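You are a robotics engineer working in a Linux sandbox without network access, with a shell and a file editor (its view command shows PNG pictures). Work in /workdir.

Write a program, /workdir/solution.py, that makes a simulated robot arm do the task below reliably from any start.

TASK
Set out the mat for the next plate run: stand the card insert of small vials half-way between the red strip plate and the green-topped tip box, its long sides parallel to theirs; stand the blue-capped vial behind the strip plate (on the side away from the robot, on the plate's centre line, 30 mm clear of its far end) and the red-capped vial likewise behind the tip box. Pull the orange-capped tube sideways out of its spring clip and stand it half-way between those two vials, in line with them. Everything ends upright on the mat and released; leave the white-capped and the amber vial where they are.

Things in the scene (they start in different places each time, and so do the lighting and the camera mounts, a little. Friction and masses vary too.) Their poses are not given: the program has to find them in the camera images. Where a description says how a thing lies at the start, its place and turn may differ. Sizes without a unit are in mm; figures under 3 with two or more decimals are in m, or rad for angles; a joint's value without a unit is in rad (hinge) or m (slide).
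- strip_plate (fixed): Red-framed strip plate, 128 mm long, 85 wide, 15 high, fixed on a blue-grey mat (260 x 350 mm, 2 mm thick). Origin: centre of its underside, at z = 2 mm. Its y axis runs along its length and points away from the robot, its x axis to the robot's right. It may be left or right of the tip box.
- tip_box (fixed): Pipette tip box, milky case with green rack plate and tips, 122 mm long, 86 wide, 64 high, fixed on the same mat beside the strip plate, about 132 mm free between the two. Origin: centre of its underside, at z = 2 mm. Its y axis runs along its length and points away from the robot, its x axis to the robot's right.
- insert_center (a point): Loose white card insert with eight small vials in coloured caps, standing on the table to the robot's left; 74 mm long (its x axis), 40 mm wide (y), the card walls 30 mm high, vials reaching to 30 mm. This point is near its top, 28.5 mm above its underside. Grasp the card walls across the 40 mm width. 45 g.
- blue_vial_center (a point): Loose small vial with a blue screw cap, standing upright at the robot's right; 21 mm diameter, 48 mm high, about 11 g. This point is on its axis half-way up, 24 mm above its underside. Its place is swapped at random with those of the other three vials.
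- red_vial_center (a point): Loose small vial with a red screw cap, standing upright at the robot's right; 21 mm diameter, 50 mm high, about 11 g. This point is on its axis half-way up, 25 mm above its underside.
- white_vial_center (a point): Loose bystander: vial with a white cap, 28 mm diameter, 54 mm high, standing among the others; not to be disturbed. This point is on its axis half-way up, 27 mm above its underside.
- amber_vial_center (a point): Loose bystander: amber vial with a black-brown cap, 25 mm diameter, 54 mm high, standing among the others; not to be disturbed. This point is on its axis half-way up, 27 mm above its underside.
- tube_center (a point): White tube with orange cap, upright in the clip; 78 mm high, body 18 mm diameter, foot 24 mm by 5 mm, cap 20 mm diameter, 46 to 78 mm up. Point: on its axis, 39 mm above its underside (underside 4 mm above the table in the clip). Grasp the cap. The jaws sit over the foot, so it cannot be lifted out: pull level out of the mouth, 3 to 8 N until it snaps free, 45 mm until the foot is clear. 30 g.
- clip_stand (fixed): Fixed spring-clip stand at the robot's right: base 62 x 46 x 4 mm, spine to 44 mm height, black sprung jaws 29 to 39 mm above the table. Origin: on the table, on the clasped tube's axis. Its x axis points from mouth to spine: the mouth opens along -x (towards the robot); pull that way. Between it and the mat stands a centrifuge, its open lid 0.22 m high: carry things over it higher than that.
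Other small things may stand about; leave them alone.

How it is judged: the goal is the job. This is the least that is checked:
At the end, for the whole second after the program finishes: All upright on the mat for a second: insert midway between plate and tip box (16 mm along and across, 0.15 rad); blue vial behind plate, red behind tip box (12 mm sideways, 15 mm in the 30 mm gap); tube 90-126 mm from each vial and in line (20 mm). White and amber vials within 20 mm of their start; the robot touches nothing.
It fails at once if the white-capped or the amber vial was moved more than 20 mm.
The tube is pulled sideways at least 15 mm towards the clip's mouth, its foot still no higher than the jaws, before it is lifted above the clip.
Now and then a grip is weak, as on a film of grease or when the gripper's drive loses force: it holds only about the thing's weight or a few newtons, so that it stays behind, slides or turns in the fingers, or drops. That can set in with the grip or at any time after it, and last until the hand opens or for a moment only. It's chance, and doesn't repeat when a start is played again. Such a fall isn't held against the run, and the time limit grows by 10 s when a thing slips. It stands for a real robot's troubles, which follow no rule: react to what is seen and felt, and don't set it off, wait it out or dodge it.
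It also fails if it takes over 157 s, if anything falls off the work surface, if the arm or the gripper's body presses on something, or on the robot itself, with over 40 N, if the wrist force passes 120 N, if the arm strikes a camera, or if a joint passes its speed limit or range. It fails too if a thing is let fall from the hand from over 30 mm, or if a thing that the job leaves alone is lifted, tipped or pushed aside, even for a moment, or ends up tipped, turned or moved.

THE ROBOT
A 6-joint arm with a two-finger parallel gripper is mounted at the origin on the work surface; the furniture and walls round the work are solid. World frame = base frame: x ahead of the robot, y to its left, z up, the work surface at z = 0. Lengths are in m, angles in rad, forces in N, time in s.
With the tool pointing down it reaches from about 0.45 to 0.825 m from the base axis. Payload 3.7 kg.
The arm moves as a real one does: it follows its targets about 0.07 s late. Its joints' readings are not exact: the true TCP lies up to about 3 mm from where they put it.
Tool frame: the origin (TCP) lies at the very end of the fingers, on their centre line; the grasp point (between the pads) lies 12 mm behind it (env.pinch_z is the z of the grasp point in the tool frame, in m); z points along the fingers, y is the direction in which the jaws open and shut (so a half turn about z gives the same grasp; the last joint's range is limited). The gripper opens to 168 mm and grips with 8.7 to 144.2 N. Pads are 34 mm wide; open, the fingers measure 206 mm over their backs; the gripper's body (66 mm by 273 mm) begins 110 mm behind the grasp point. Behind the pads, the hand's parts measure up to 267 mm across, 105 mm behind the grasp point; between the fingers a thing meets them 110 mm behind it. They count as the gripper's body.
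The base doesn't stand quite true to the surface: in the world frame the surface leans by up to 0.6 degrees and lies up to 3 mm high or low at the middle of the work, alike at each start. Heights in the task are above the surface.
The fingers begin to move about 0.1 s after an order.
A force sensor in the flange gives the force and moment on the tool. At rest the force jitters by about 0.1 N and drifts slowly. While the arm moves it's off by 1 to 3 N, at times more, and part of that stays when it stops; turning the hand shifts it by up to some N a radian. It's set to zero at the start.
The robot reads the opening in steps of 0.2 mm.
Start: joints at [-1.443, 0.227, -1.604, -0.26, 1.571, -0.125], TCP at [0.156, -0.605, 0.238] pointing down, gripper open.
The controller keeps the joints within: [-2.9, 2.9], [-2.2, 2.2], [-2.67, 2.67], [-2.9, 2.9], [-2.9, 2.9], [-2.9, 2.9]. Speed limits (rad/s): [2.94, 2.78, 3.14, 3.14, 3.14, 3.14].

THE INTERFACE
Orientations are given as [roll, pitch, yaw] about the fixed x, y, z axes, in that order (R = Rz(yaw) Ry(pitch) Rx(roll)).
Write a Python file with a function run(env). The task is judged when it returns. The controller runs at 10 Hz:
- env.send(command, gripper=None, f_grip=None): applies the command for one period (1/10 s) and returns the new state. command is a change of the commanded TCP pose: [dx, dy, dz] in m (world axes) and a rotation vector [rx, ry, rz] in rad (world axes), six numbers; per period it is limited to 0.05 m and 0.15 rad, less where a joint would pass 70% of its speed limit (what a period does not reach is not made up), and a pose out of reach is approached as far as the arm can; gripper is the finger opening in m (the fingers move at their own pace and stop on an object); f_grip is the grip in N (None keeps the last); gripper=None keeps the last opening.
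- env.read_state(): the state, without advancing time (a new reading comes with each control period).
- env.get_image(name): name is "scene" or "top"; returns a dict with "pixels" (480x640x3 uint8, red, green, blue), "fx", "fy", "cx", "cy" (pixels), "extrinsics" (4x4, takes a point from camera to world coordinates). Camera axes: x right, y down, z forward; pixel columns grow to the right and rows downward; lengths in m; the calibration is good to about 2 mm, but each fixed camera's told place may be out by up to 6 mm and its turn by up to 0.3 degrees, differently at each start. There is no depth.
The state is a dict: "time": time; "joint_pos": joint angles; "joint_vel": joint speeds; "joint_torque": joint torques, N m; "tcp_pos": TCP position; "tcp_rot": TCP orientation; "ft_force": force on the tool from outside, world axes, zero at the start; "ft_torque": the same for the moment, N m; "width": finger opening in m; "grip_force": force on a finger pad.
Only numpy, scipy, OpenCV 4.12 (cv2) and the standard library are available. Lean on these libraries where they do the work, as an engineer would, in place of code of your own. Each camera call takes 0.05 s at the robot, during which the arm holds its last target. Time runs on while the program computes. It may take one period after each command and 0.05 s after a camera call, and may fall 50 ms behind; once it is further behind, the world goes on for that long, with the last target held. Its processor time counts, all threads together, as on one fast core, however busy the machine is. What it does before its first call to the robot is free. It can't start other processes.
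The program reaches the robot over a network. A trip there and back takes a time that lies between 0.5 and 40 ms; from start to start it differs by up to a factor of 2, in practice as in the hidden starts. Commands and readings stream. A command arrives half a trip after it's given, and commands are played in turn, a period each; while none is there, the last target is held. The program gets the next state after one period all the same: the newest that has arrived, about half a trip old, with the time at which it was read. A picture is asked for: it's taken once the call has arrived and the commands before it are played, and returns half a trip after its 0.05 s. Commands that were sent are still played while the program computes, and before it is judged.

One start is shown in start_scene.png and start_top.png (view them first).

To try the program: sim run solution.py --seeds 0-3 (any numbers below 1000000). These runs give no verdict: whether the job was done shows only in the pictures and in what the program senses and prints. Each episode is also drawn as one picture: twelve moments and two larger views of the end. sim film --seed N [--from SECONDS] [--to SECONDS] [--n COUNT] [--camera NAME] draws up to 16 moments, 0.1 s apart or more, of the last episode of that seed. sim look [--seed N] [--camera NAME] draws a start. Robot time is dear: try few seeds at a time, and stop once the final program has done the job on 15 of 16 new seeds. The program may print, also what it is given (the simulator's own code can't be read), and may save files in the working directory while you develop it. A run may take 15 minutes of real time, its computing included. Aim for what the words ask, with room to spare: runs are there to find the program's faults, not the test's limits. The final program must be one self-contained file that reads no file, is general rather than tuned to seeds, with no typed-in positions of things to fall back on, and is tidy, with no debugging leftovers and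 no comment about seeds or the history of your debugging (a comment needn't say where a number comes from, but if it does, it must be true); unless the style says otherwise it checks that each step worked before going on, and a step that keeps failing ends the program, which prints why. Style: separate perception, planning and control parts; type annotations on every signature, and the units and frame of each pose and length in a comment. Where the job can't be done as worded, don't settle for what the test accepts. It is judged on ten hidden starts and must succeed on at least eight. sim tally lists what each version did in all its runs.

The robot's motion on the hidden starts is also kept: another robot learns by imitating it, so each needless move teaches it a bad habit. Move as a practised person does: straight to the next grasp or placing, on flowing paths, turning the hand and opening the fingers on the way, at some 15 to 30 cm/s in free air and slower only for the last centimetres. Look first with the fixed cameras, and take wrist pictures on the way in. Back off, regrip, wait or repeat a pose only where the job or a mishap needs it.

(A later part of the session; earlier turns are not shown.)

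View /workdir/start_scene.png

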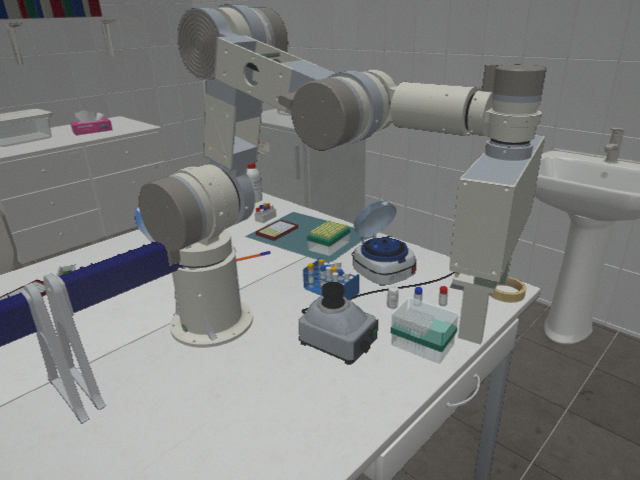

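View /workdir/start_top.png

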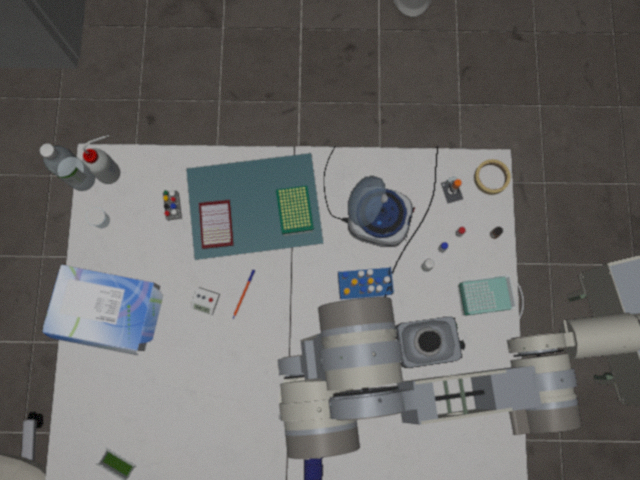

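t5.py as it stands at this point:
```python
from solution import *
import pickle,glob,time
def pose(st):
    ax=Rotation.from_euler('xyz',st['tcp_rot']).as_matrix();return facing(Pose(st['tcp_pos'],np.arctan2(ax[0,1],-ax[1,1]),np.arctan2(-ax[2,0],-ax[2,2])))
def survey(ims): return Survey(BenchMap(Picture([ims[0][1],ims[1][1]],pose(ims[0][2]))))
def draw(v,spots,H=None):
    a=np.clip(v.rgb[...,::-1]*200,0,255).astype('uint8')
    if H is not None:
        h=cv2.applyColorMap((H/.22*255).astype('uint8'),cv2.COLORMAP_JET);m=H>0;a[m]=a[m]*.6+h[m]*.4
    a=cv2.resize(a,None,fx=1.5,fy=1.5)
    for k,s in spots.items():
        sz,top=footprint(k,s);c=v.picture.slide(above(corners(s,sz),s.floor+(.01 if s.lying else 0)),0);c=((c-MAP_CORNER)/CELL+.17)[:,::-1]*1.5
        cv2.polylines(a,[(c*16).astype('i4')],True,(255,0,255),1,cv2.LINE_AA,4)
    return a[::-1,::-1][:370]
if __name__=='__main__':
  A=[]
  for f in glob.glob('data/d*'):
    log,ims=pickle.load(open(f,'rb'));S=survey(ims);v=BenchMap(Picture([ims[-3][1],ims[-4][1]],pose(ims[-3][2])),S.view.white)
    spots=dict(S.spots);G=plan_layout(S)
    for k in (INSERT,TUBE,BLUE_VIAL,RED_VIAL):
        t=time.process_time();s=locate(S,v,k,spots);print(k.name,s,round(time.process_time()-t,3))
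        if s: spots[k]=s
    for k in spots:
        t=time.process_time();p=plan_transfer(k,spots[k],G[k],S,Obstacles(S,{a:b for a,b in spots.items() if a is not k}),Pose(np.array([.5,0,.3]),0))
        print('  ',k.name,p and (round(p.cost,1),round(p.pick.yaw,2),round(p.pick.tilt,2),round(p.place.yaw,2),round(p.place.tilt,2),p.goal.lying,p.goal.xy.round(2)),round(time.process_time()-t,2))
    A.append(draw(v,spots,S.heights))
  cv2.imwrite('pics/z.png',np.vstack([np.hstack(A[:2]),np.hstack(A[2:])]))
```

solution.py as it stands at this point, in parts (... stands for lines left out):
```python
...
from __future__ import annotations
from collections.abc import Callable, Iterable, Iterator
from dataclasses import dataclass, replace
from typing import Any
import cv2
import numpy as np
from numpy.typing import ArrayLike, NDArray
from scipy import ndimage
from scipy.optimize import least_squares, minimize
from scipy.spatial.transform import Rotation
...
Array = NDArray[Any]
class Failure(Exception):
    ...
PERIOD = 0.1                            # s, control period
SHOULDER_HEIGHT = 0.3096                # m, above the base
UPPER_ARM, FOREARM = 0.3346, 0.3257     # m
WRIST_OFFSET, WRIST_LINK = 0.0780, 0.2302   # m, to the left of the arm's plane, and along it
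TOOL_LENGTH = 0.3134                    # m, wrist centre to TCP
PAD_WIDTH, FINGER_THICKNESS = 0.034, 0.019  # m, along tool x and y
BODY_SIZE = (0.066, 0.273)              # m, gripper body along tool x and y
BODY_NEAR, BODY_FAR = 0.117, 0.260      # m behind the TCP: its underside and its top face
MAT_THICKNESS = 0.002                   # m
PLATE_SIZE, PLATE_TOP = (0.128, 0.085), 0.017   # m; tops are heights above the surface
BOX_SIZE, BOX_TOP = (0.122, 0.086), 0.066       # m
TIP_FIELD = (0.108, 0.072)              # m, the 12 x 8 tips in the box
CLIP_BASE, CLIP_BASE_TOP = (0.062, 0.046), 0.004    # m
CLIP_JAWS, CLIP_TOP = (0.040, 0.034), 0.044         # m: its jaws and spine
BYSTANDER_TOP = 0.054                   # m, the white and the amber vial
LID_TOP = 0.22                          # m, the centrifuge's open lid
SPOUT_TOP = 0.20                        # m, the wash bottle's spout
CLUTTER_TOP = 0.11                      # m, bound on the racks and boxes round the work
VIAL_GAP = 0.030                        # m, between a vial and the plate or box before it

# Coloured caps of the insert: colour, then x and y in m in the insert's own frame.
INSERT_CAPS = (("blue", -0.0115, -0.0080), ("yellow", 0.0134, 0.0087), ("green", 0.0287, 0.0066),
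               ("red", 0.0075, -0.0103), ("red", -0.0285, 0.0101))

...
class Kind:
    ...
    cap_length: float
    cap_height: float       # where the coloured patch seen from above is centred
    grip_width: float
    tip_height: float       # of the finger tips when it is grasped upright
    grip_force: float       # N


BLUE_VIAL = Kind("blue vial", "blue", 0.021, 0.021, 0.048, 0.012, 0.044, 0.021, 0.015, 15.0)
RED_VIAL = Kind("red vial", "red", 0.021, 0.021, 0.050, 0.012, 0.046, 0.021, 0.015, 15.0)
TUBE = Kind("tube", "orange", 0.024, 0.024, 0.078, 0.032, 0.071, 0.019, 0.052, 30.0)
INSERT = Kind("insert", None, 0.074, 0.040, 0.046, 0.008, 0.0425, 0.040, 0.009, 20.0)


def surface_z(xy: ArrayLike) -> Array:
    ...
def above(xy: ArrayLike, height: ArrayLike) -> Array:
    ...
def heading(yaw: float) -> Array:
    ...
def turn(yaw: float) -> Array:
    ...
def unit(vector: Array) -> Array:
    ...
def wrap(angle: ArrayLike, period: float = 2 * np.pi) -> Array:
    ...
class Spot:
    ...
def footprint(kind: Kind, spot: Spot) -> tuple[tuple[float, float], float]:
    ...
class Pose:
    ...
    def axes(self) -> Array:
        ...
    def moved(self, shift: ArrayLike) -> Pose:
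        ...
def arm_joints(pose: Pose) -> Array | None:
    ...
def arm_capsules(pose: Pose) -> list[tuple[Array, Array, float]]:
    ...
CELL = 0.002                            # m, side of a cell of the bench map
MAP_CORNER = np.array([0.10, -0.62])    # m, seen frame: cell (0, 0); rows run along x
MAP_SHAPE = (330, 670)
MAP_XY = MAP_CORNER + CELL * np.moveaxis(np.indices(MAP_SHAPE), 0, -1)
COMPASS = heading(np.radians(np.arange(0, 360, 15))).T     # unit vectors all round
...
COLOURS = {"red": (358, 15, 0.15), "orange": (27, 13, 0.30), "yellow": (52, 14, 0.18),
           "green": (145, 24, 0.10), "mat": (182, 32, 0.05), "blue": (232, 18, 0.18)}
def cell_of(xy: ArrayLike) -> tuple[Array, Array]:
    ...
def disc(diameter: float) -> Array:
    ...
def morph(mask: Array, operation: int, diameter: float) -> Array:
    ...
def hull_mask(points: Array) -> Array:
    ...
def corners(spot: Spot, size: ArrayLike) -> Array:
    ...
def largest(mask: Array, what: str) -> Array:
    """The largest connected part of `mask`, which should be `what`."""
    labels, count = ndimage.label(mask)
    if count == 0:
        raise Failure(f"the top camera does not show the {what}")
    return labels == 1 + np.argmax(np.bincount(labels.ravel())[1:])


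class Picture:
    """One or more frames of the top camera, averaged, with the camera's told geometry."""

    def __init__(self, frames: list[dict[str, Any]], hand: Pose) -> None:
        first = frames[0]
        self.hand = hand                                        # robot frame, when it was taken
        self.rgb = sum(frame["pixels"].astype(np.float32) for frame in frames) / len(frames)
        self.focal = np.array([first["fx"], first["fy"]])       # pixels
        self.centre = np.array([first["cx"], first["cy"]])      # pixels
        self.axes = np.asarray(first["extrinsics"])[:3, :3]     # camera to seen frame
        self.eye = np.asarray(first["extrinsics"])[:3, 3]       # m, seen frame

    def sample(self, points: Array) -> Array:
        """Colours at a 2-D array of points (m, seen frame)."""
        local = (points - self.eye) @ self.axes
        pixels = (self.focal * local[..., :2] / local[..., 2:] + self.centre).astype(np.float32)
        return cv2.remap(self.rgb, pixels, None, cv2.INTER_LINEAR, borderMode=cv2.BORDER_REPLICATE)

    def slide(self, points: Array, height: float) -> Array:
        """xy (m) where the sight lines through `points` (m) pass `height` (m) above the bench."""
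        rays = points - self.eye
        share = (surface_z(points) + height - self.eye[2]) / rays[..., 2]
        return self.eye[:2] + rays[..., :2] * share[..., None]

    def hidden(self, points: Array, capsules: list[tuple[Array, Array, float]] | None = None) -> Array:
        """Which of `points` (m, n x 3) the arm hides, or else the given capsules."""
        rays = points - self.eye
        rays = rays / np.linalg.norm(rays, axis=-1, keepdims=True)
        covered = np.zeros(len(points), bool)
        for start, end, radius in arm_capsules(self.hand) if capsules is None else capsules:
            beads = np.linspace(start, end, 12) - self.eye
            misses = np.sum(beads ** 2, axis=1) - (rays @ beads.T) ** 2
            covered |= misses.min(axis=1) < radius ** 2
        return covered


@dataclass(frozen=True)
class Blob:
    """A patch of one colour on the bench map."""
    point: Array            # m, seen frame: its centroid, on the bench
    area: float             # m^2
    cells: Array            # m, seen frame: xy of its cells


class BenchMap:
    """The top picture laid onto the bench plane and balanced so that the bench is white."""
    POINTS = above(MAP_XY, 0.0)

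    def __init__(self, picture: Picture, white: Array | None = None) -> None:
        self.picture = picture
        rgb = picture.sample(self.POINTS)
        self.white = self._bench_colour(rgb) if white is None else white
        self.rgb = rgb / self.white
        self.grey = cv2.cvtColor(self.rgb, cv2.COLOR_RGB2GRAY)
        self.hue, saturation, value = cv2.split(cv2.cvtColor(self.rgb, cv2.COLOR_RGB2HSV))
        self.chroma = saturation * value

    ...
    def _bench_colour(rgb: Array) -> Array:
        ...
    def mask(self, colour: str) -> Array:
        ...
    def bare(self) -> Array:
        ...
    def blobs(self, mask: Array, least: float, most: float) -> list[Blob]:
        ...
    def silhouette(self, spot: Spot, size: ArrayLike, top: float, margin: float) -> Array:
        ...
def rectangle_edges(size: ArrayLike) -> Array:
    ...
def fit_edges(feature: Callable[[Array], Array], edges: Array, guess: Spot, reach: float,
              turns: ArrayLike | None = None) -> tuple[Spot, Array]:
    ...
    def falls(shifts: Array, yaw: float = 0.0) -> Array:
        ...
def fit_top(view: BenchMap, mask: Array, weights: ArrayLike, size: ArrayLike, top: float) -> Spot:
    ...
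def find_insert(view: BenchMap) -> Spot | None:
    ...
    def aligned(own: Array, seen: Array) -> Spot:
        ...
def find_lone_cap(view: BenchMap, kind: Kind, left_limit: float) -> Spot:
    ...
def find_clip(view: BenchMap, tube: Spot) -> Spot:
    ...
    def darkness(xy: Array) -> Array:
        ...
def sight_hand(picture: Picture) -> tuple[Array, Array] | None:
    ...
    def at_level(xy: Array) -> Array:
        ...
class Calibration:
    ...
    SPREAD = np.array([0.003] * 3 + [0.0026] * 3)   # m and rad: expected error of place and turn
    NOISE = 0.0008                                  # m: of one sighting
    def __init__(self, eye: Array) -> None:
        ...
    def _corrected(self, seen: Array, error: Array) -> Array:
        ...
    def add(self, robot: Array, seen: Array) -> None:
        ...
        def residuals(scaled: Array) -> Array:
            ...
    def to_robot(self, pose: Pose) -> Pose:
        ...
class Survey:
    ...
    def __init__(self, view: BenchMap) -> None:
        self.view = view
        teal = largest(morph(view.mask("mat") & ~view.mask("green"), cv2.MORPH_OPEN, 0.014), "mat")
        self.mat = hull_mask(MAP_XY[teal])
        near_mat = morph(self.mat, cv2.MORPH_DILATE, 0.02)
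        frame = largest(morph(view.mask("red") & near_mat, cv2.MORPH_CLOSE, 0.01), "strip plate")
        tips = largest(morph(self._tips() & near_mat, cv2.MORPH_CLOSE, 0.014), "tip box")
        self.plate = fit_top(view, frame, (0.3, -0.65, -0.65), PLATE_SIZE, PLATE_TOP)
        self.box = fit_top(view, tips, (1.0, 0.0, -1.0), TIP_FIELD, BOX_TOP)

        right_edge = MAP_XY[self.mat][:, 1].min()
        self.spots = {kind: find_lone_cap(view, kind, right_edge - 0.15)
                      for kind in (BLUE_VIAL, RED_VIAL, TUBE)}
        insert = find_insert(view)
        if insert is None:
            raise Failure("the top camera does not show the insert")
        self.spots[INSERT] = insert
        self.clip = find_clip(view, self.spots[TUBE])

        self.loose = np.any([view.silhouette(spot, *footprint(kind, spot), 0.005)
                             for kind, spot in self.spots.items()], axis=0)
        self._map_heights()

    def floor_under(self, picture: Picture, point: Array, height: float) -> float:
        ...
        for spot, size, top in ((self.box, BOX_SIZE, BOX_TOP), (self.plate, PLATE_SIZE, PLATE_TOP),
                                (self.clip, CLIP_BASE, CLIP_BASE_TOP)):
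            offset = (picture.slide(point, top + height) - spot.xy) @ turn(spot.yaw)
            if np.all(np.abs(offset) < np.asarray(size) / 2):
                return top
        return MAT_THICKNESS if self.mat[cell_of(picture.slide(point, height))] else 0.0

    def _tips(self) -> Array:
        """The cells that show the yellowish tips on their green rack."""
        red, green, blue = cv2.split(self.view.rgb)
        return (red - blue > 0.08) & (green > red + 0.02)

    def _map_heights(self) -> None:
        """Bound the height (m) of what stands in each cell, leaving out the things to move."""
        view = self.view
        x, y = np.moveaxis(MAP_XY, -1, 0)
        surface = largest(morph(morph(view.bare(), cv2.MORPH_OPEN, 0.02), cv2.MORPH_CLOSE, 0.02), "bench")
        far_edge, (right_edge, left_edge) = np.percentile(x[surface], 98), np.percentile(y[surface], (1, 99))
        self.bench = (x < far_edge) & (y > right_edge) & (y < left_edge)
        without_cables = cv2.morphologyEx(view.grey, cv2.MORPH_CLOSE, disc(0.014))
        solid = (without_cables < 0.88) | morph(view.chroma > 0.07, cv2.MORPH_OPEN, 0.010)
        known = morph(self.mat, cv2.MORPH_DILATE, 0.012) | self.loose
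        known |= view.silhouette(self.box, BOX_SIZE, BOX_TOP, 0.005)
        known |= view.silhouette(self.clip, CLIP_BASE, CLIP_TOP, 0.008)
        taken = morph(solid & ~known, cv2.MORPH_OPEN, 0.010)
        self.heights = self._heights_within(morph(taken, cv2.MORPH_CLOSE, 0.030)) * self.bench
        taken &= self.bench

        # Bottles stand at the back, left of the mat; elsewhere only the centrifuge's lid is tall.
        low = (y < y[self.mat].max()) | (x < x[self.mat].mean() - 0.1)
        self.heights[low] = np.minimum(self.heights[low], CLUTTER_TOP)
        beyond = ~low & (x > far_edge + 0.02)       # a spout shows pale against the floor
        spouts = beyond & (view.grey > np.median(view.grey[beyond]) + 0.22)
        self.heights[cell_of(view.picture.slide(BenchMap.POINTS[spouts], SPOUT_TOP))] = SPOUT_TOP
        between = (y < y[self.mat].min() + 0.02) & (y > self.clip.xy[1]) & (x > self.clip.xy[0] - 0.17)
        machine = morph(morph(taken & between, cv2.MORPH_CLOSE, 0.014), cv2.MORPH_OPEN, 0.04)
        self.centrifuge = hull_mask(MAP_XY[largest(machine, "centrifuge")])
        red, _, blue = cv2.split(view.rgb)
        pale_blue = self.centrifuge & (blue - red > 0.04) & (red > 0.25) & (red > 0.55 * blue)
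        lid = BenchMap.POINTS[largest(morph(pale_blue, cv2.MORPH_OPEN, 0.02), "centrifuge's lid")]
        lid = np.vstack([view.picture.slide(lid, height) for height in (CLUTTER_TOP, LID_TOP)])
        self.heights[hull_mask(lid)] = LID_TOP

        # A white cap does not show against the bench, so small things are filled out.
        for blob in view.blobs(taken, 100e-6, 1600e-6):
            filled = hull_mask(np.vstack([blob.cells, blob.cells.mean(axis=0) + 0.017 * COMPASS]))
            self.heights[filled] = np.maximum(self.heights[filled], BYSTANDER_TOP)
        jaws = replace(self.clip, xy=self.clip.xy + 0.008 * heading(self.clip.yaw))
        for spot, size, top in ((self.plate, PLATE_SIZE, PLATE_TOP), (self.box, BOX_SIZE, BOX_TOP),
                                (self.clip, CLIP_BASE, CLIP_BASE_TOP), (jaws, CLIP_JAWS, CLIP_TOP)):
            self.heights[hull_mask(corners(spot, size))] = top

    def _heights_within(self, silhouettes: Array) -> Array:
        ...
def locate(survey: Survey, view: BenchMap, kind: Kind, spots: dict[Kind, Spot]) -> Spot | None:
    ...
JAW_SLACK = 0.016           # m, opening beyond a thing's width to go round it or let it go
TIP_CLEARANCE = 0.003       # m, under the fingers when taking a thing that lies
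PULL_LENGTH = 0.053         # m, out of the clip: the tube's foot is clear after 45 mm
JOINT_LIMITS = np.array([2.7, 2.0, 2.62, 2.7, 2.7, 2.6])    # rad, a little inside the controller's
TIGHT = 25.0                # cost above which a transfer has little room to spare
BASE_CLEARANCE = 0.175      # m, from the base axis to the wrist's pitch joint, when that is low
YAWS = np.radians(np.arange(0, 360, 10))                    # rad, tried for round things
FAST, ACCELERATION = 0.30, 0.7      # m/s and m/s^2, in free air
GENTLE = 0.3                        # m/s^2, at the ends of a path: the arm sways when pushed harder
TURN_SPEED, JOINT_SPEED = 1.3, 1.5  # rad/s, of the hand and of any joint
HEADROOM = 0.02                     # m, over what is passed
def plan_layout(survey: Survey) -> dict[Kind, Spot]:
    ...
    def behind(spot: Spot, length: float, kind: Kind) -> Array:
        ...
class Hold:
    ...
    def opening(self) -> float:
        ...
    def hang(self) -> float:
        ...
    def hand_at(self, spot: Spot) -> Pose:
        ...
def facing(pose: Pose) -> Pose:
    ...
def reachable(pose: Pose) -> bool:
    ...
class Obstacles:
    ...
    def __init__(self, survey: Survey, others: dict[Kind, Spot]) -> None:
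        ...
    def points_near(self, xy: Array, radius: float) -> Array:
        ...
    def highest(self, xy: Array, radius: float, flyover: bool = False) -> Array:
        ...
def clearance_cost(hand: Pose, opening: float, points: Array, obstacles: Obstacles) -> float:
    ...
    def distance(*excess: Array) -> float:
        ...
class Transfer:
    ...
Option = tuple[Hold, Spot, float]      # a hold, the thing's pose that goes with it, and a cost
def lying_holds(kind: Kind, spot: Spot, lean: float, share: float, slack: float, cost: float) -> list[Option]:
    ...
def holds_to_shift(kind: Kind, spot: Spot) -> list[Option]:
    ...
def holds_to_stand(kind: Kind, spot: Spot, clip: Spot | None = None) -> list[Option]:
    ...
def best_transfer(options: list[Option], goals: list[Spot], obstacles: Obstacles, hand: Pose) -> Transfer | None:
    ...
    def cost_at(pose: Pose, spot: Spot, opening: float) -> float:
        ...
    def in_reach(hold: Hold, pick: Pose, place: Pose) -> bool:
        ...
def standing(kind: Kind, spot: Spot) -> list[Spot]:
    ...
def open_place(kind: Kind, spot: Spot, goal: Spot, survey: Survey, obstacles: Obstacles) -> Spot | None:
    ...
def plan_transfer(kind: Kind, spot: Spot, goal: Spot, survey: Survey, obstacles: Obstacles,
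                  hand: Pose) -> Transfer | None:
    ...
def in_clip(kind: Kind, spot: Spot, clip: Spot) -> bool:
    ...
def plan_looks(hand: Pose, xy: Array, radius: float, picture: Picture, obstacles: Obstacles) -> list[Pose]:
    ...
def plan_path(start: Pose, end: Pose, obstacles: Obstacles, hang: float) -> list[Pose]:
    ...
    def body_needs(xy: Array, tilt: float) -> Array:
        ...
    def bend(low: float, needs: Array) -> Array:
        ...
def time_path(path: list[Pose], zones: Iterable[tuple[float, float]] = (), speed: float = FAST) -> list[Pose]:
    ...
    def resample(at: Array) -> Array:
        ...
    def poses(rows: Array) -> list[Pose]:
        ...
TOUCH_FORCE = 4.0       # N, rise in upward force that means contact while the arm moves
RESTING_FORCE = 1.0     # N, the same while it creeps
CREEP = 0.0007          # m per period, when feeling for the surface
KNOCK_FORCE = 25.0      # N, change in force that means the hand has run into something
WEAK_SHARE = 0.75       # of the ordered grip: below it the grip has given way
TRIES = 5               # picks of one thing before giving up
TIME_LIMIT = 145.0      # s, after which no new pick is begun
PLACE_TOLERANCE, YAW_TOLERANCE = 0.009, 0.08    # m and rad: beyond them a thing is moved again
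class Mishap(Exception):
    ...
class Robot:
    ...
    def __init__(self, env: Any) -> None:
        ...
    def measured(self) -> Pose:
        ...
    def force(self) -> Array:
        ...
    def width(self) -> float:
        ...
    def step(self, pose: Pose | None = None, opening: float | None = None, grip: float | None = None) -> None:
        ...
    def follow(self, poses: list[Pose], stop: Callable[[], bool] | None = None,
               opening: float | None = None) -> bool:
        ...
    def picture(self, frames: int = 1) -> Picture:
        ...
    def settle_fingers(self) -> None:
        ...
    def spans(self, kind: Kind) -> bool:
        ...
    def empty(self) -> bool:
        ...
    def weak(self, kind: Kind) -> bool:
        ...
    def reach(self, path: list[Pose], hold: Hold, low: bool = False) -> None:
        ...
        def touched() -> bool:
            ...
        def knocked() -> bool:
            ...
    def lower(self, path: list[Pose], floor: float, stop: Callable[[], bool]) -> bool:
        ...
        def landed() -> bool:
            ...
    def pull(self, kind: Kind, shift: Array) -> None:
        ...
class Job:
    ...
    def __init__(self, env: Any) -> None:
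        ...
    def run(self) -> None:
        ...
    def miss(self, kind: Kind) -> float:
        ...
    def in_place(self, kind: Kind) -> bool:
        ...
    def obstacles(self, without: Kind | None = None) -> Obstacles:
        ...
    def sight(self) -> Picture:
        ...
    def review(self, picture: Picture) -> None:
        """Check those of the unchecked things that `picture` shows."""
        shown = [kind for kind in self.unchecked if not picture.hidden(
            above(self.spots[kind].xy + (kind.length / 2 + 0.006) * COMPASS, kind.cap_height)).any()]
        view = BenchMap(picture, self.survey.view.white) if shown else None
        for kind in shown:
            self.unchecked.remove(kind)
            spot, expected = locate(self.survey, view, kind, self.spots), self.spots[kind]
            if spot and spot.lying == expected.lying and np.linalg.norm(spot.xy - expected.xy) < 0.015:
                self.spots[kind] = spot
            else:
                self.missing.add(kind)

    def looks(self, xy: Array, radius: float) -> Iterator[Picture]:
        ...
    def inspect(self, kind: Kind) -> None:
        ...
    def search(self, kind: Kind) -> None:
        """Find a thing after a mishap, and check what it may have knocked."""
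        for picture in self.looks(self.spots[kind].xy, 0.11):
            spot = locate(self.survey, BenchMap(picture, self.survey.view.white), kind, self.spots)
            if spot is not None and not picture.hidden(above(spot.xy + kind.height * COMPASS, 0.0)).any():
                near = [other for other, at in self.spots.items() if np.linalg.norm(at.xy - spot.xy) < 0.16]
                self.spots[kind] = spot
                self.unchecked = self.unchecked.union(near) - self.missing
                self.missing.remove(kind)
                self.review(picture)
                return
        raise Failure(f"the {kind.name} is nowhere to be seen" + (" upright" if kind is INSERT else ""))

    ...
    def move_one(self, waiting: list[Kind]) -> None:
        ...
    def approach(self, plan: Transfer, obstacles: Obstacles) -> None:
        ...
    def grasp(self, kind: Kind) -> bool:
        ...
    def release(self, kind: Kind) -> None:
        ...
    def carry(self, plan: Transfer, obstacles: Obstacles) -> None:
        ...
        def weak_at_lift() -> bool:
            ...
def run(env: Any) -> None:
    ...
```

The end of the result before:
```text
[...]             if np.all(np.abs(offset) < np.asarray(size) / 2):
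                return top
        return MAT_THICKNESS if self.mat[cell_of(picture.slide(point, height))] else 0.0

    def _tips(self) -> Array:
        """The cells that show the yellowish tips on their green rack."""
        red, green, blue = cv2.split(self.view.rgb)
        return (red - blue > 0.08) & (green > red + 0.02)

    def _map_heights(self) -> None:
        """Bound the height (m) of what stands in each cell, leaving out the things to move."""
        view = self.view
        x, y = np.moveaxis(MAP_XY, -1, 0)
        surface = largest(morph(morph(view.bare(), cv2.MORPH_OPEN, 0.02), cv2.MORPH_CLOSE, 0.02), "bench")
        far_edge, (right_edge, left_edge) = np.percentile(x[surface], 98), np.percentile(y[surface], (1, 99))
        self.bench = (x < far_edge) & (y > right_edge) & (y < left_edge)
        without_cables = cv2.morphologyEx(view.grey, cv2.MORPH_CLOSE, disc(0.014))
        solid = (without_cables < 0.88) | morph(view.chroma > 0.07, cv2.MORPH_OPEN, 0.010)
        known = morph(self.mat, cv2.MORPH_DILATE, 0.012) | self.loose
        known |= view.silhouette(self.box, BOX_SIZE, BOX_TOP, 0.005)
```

```bash
cd /workdir; export OMP_NUM_THREADS=1; wc -l solution.py; grep -E '^(def|class) ' solution.py | cut -d'(' -f1 | sort | uniq -d; cat > t8.py <<'E'
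from t5 import *
import copy,collections
rng=np.random.default_rng(1);C=collections.Counter()
for f in sorted(glob.glob('data/[rdf]*')):
    log,ims=pickle.load(open(f,'rb'));S=survey(ims);G=plan_layout(S);k=INSERT
    for gain,haze,tint in((.6,0,(1,1,1)),(.8,45,(1.05,1,.92)),(1.25,15,(.95,1,1.06))):
        I=[(n,dict(im,pixels=np.clip(im['pixels']*gain*np.array(tint)+haze+rng.normal(0,2,im['pixels'].shape),0,255)),st) for n,im,st in ims[:2]]
        try:
            T=survey(I);e=max([np.linalg.norm(T.spots[o].xy-S.spots[o].xy) for o in S.spots]+[np.linalg.norm(T.box.xy-S.box.xy),np.linalg.norm(T.plate.xy-S.plate.xy)])
            ey=max(abs(T.clip.yaw-S.clip.yaw),abs(T.box.yaw-S.box.yaw),abs(T.plate.yaw-S.plate.yaw));dl=np.abs((T.heights>.2)*1.-(S.heights>.2))[:,:330].sum()/(S.heights>.2)[:,:330].sum()
            if e>.0015 or ey>.03 or dl>.4: print(f,gain,round(e,4),round(ey,3),round(dl,2))
        except Failure as x: print(f,gain,x)
    O=Obstacles(S,{o:G[o] for o in (BLUE_VIAL,RED_VIAL)});h=Hold(RED_VIAL,(0,0,.015)).hand_at(G[RED_VIAL])
    for n in range(10):
        s=Spot(rng.uniform((.495,.38),(.605,.495)),rng.uniform(-.65,.65))
        if np.linalg.norm(s.xy-(.6,.582))<.125: continue
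        p=plan_transfer(k,s,G[k],S,O,h);C['none' if not p else 'tight' if p.cost>18 else 'ok']+=1
        if not p or p.cost>18: print(s.xy.round(3),round(s.yaw,2),p and (round(p.cost),p.pick.tilt))
        if p:
            for a,b in((h,p.pick),(p.place,Pose(above(S.clip.xy,.056),-1.5))):
                if not all(map(reachable,plan_path(a,b,O,0))): C['path']+=1
print(C)
E
python3 t8.py
```

```text
1356 solution.py
data/d77209.pkl 0.8 0.0509 0.031 0.12
data/d94315.pkl 0.8 0.0607 0.01 0.41
data/f105022.pkl 0.6 0.0089 0.013 0.02
data/f105022.pkl 0.8 0.0279 0.36 0.08
data/f105024.pkl 0.8 0.0342 0.004 0.08
data/f105289.pkl 0.8 0.0607 0.004 0.51
data/f105289.pkl 1.25 0.0292 0.002 0.05
data/f107861.pkl 0.8 0.017 0.015 0.11
data/f111753.pkl 0.6 the top camera does not show the centrifuge
data/f111753.pkl 0.8 0.0006 0.002 0.47
data/f77240.pkl 0.8 0.0507 0.002 0.11
[0.5   0.383] -0.51 (28, np.float64(-0.35))
data/f83994.pkl 0.8 0.0515 0.009 0.64
data/f88110.pkl 0.8 0.0606 0.006 0.45
data/f88110.pkl 1.25 0.0178 0.01 0.15
data/f89760.pkl 0.6 the top camera does not show the centrifuge
data/f89760.pkl 0.8 0.0372 0.757 0.08
data/f92000.pkl 0.8 0.0169 0.006 0.14
data/r105201.pkl 0.8 0.0334 0.005 0.11
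data/r105940.pkl 0.8 0.0425 0.006 0.09
data/r107098.pkl 0.8 0.0476 0.012 0.08
[0.513 0.395] 0.37 (49, np.float64(0.35))
[0.557 0.397] -0.21 (23, np.float64(0.5))
[0.519 0.406] -0.1 (25, np.float64(0.0))
data/r88274.pkl 0.8 0.061 0.008 0.41
[0.513 0.391] -0.41 (36, np.float64(0.65))
data/r91371.pkl 0.8 0.0262 0.02 0.11
data/r94315.pkl 0.8 0.0548 0.308 0.53
Counter({'ok': 194, 'tight': 5})
```

```bash
cd /workdir; export OMP_NUM_THREADS=1; cat > t9.py <<'E'
from t5 import *
rng=np.random.default_rng(1);A=[]
for f,gain,haze,tint in [('d77209',.8,45,(1.05,1,.92)),('f89760',.8,45,(1.05,1,.92)),('f105289',1.25,15,(.95,1,1.06)),('f105022',.6,0,(1,1,1)),('f111753',.6,0,(1,1,1)),('f89760',.6,0,(1,1,1)),('d80651',1,0,(1,1,1)),('r94315',1,0,(1,1,1))]:
    log,ims=pickle.load(open('data/%s.pkl'%f,'rb'));S=survey(ims)
    I=[dict(im,pixels=np.clip(im['pixels']*gain*np.array(tint)+haze+rng.normal(0,2,im['pixels'].shape),0,255)) for n,im,st in ims[:2]]
    v=BenchMap(Picture(I,pose(ims[0][2])));a=np.clip(v.rgb[...,::-1]*200,0,255).astype('uint8')
    a[v.mask('mat')]=(255,255,0);r,g,b=cv2.split(v.rgb);a[(r-b>.08)&(g>r+.02)]=(0,255,255);a[v.bare()]=(255,200,255);A.append(a[::-1,::-1])
    m=cell_of(plan_layout(S)[TUBE].xy+[0,.05]);print(f,S.view.white[200,300],'mat',S.view.rgb[m],S.view.hue[m],S.view.chroma[m])
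    try:
        T=Survey(v);print([round(np.linalg.norm(T.spots[o].xy-S.spots[o].xy),3) for o in S.spots],T.box.xy-S.box.xy,T.plate.xy-S.plate.xy)
    except Failure as e:print(e)
cv2.imwrite('pics/z.png',np.vstack([np.hstack(A[j:j+2]) for j in range(0,8,2)]))
for f in sorted(glob.glob('data/[rdf]*')):
    S=survey(pickle.load(open(f,'rb'))[1]);m=cell_of(plan_layout(S)[TUBE].xy+[0,.05]);t=cell_of(S.box.xy+.02*COMPASS);print(S.view.white[200,300].round(),S.view.hue[m].round(),S.view.chroma[m].round(2),S.view.rgb[t].mean(0).round(2),np.percentile(S.view.grey,.3).round(2))
E
python3 t9.py
```

View /workdir/pics/z.png

```text
d77209 [146.00461 144.19572 142.47229] mat [0.5806083  0.79336214 0.84384495] 191.50665 0.2632366
[np.float64(0.0), np.float64(0.0), np.float64(0.001), np.float64(0.0)] [ 3.50819695e-05 -3.63091580e-05] [-0.05040852 -0.00503465]
f89760 [172.48204 167.31819 159.82724] mat [0.36355913 0.51926845 0.5608263 ] 192.64009 0.19726713
[np.float64(0.0), np.float64(0.0), np.float64(0.0), np.float64(0.0)] [7.12449216e-05 7.42301757e-05] [ 6.07852538e-05 -3.74411932e-05]
f105289 [146.06557 142.80211 139.60625] mat [0.51483023 0.70999587 0.764691  ] 193.13417 0.24986072
[np.float64(0.0), np.float64(0.0), np.float64(0.0), np.float64(0.0)] [-7.81836442e-05  7.19644840e-05] [-8.19332471e-05  1.48908556e-04]
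f105022 [154.49791 152.65164 147.95543] mat [0.57517326 0.82870376 0.8920026 ] 191.98732 0.3168293
[np.float64(0.0), np.float64(0.0), np.float64(0.0), np.float64(0.0)] [ 2.70549949e-05 -4.88737242e-05] [-4.80925781e-05 -3.97809343e-05]
f111753 [140.04675 140.15027 136.88283] mat [0.39054048 0.56293267 0.59720755] 189.95078 0.20666704
[np.float64(0.0), np.float64(0.0), np.float64(0.0), np.float64(0.0)] [9.72705425e-05 2.31830557e-05] [3.32547447e-04 2.29207298e-05]
f89760 [172.48204 167.31819 159.82724] mat [0.36355913 0.51926845 0.5608263 ] 192.64009 0.19726713
the top camera does not show the centrifuge
d80651 [157.08188 156.49448 155.59425] mat [0.48858145 0.644189   0.64042825] 178.54987 0.15560752
[np.float64(0.0), np.float64(0.0), np.float64(0.0), np.float64(0.0)] [-1.39639224e-05  3.74172716e-06] [-2.95975715e-05  2.19990229e-05]
r94315 [173.63316 170.61342 166.80821] mat [0.43076453 0.5763332  0.62016237] 193.88481 0.1893978
[np.float64(0.0), np.float64(0.0), np.float64(0.0), np.float64(0.0)] [-9.53077333e-05 -6.89970105e-05] [1.0362860e-04 3.2051376e-05]
[146. 144. 142.] 192.0 0.26 [0.54 0.72 0.46] 0.04
[157. 156. 156.] 179.0 0.16 [0.56 0.72 0.45] 0.04
[162. 160. 157.] 192.0 0.2 [0.57 0.72 0.46] 0.05
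[174. 171. 167.] 194.0 0.19 [0.63 0.77 0.52] 0.18
[154. 153. 148.] 192.0 0.32 [0.58 0.73 0.48] 0.05
[166. 164. 158.] 186.0 0.2 [0.57 0.73 0.46] 0.04
[146. 143. 140.] 193.0 0.25 [0.61 0.76 0.51] 0.14
[146. 145. 143.] 189.0 0.24 [0.56 0.73 0.47] 0.05
[140. 140. 137.] 190.0 0.21 [0.6  0.78 0.5 ] 0.19
[155. 152. 144.] 196.0 0.28 [0.55 0.72 0.46] 0.04
[164. 159. 154.] 194.0 0.27 [0.57 0.74 0.49] 0.19
[140. 138. 137.] 192.0 0.22 [0.57 0.72 0.49] 0.25
[172. 167. 160.] 193.0 0.2 [0.58 0.73 0.46] 0.06
[163. 164. 161.] 192.0 0.21 [0.57 0.71 0.45] 0.04
[162. 160. 151.] 193.0 0.21 [0.55 0.71 0.45] 0.04
[163. 164. 160.] 191.0 0.21 [0.59 0.75 0.48] 0.05
[149. 146. 141.] 192.0 0.28 [0.59 0.74 0.46] 0.04
[159. 159. 159.] 192.0 0.2 [0.56 0.74 0.47] 0.05
[150. 149. 145.] 190.0 0.25 [0.6  0.74 0.46] 0.05
[147. 147. 145.] 186.0 0.22 [0.56 0.71 0.44] 0.05
[162. 160. 157.] 192.0 0.2 [0.57 0.72 0.46] 0.05
[141. 140. 137.] 195.0 0.26 [0.59 0.74 0.51] 0.25
[166. 164. 158.] 192.0 0.21 [0.54 0.7  0.44] 0.05
[174. 171. 167.] 194.0 0.19 [0.63 0.77 0.52] 0.18
```

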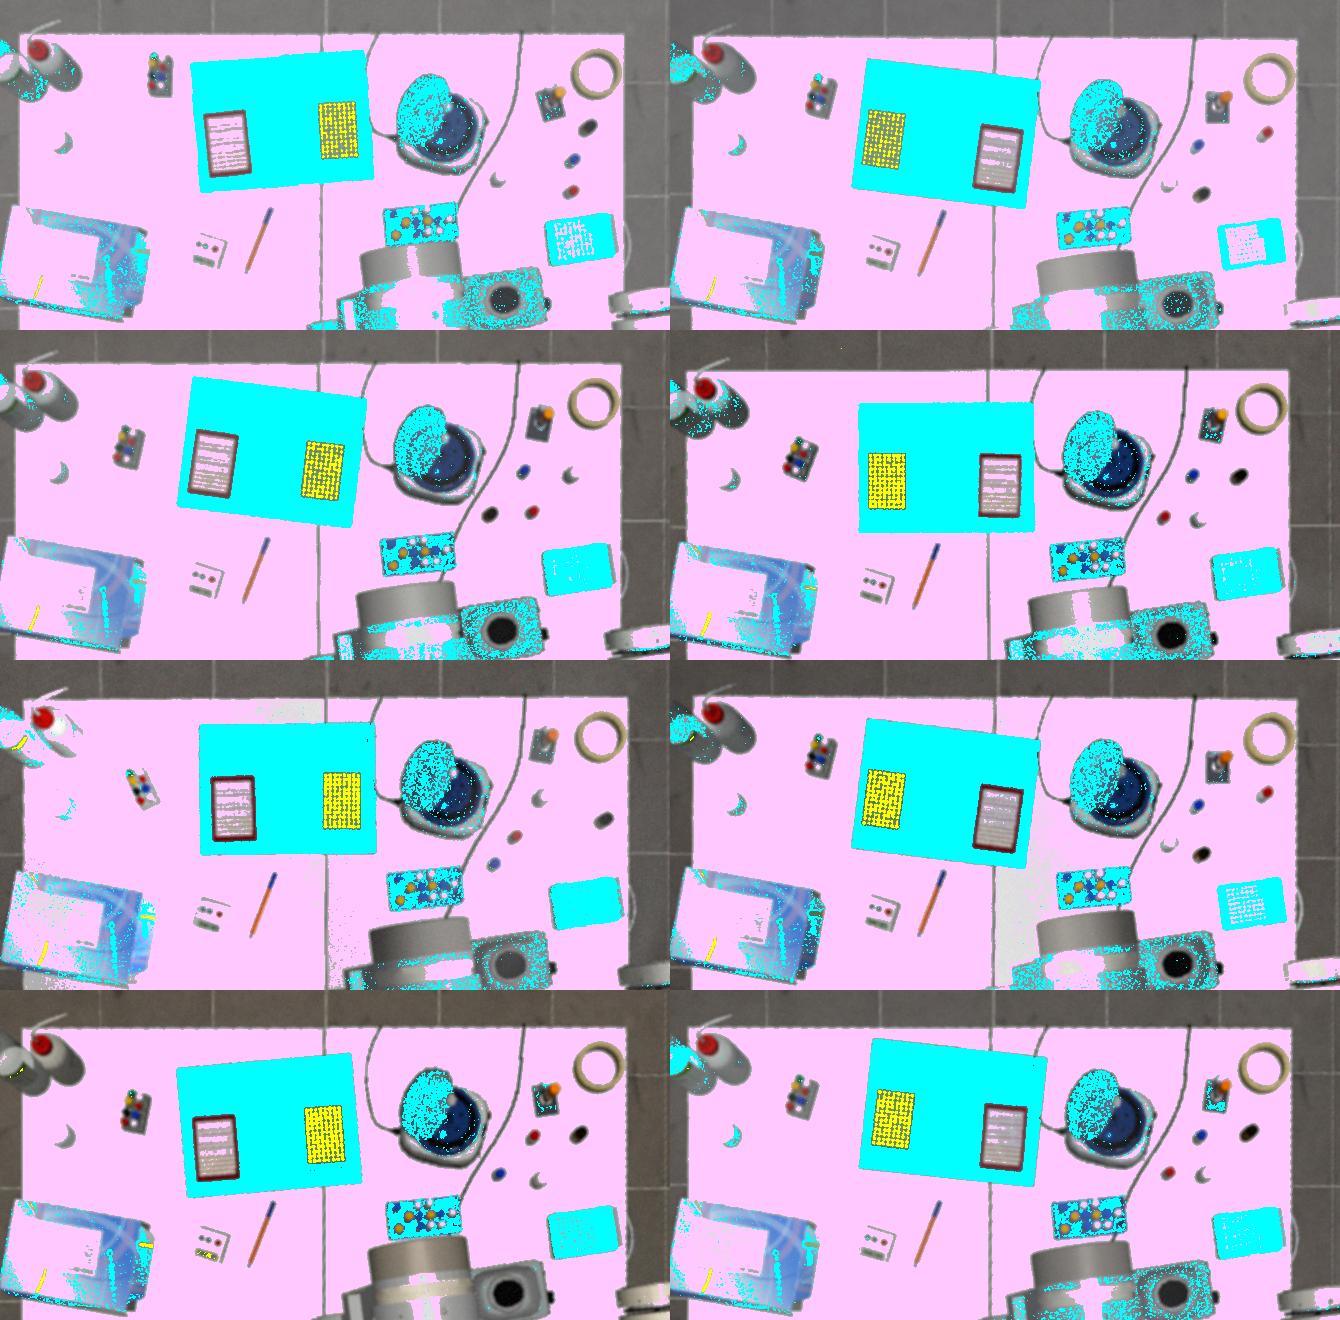

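```bash
cd /workdir; export OMP_NUM_THREADS=1; python3 - <<'E'
s=open('solution.py').read()
def rep(a,b):
    global s
    assert a in s,a
    s=s.replace(a,b)
rep('''balanced so that the bench is white."""
''','''balanced so that the bench is white.

    Later pictures take over the balance of the first, which is given as `like`.
    """
''')
rep("white: Array | None = None) -> None:","like: BenchMap | None = None) -> None:")
rep('''        self.white = self._bench_colour(rgb) if white is None else white
        self.rgb = rgb / self.white
''','''        self.white = like.white if like else self._bench_colour(rgb)
        self.black = like.black if like else np.float32(np.percentile(rgb[::2, ::2].mean(axis=-1), 0.2))
        self.rgb = np.maximum(rgb - self.black, 0) / (self.white - self.black)
''')
s=s.replace("self.survey.view.white)","self.survey.view)")
a=s.index("        near_mat = morph");b=s.index("        right_edge = MAP_XY[self.mat]")
s=s[:a]+'''        red, green, blue = cv2.split(view.rgb)
        tips = morph(self.mat & (red - blue > 0.05) & (green > red + 0.02), cv2.MORPH_CLOSE, 0.014)
        tips = largest(morph(tips, cv2.MORPH_OPEN, 0.03), "tip box")
        self.box = fit_top(view, tips, (1.0, 0.0, -1.0), TIP_FIELD, BOX_TOP)
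        pinkish = morph(self.mat & (red > green - 0.05) & ~tips, cv2.MORPH_CLOSE, 0.006)
        plate = largest(morph(pinkish, cv2.MORPH_OPEN, 0.03), "strip plate")
        self.plate = fit_top(view, plate, (0.3, -0.65, -0.65), PLATE_SIZE, PLATE_TOP)

'''+s[b:]
a=s.index("    def _tips(");b=s.index("    def _map_heights");s=s[:a]+s[b:]
rep('''        surface = largest(morph(morph(view.bare(), cv2.MORPH_OPEN, 0.02), cv2.MORPH_CLOSE, 0.02), "bench")
''','''        surface = morph(view.grey > 0.8, cv2.MORPH_OPEN, 0.04)
''')
rep("        beyond = ~low &","""        for cap in view.blobs(view.mask("red") & ~low & ~self.loose, 800e-6, 4000e-6):
            bottle = hull_mask(view.picture.slide(cap.point, BOTTLE_TOP) + BOTTLE_RADIUS * COMPASS)
            self.heights[bottle] = np.maximum(self.heights[bottle], BOTTLE_TOP)
        beyond = ~low &""")
rep("SPOUT_TOP = 0.20                        # m, the wash bottle's spout\n","BOTTLE_RADIUS, BOTTLE_TOP = 0.033, 0.16     # m, the white wash bottle, known by its red cap\nSPOUT_TOP = 0.20                        # m, its spout\n")
rep("BLUE_VIAL = Kind","# The insert's height takes in its caps, which the camera shows well above its 30 mm walls.\nBLUE_VIAL = Kind")
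open('solution.py','w').write(s)
E
sed -i 's/S.view.white)/S.view)/' t5.py; sed -i 's/for n in range(10)/for n in range(3)/' t8.py; python3 t8.py; python3 t5.py | grep -v '^ ' | cut -c1-120; cat > t10.py <<'E'
from t5 import *
A=[];seen=set()
for f in sorted(glob.glob('data/[rdf]*')):
    if f[6:] in seen: continue
    seen.add(f[6:]);S=survey(pickle.load(open(f,'rb'))[1]);a=draw(S.view,S.spots,S.heights);A.append(cv2.resize(a,None,fx=.66,fy=.66,interpolation=cv2.INTER_AREA));print(((S.box.xy-S.plate.xy)@turn(S.plate.yaw)*1e3).round(),round(S.box.yaw-S.plate.yaw,2),end=';')
while len(A)%3:A.append(A[0]*0)
cv2.imwrite('pics/z.png',np.vstack([np.hstack(A[j:j+3]) for j in range(0,len(A),3)]))
E
python3 t10.py
```

View /workdir/pics/z.png

```text
data/f111753.pkl 0.6 0.0001 0.004 1.66
data/f111753.pkl 1.25 0.0001 0.003 1.66
[0.575 0.388] -0.09 (18, np.float64(0.5))
[0.575 0.448] -0.16 (23, np.float64(0.5))
Counter({'ok': 56, 'tight': 2, 'path': 1})
insert Spot(xy=array([0.60447296, 0.39353891]), yaw=np.float64(-0.07719675734534769), floor=0.0, lying=False) 0.018
tube Spot(xy=array([0.57772889, 0.12437081]), yaw=np.float64(1.426005823552612), floor=0.002, lying=True) 0.011
blue vial Spot(xy=array([ 0.44671716, -0.45943585]), yaw=np.float64(-1.4351890165501302), floor=0.0, lying=True) 0.01
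red vial Spot(xy=array([ 0.33633103, -0.38735096]), yaw=np.float64(2.262088113514979), floor=0.0, lying=True) 0.011
insert Spot(xy=array([0.42866562, 0.19119568]), yaw=np.float64(-0.1814312169117752), floor=0.002, lying=False) 0.014
tube Spot(xy=array([0.50873978, 0.18655362]), yaw=np.float64(2.7283781146184425), floor=0.002, lying=True) 0.01
blue vial Spot(xy=array([ 0.52960956, -0.37740138]), yaw=np.float64(2.8309705204111), floor=0.0, lying=True) 0.01
red vial Spot(xy=array([ 0.36196564, -0.2867372 ]), yaw=np.float64(-0.5385851218762706), floor=0.0, lying=True) 0.01
insert None 0.014
tube Spot(xy=array([ 0.43045804, -0.38054553]), yaw=np.float64(-3.07839592179272), floor=0.0, lying=True) 0.01
blue vial Spot(xy=array([0.41212865, 0.1995551 ]), yaw=np.float64(1.1204211193986264), floor=0.002, lying=True) 0.011
red vial Spot(xy=array([ 0.40809885, -0.31862141]), yaw=np.float64(2.7417314339080856), floor=0.0, lying=True) 0.011
insert Spot(xy=array([0.53591163, 0.45009195]), yaw=np.float64(-0.32675146572455316), floor=0.0, lying=False) 0.009
tube Spot(xy=array([0.637873  , 0.14845741]), yaw=np.float64(-0.018118401705126585), floor=0.002, lying=True) 0.01
blue vial Spot(xy=array([0.56833297, 0.02002832]), yaw=np.float64(-0.7863250158883472), floor=0.002, lying=True) 0.01
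red vial Spot(xy=array([ 0.37763644, -0.31296442]), yaw=np.float64(-2.1310010216500137), floor=0.0, lying=True) 0.01
[  -7. -220.] -0.05;[  -3. -216.] -0.01;[  11. -218.] 0.03;[  6. 213.] -0.04;[ -5. 216.] 0.02;[ -0. 216.] 0.01;[   8. -219.] 0.03;[  -6. -220.] -0.04;[  -3. -215.] -0.04;[  2. 215.] -0.01;[   3. -219.] 0.0;[  4. 217.] 0.01;[ -4. 220.] 0.01;[  0. 217.] -0.0;[ -2. 220.] 0.01;[  5. 217.] -0.04;[  2. 220.] -0.03;[ -7. 220.] 0.01;[ -6. 216.] 0.02;[   6. -213.] 0.01;[   1. -219.] 0.03;[ -3. 219.] 0.0;
```

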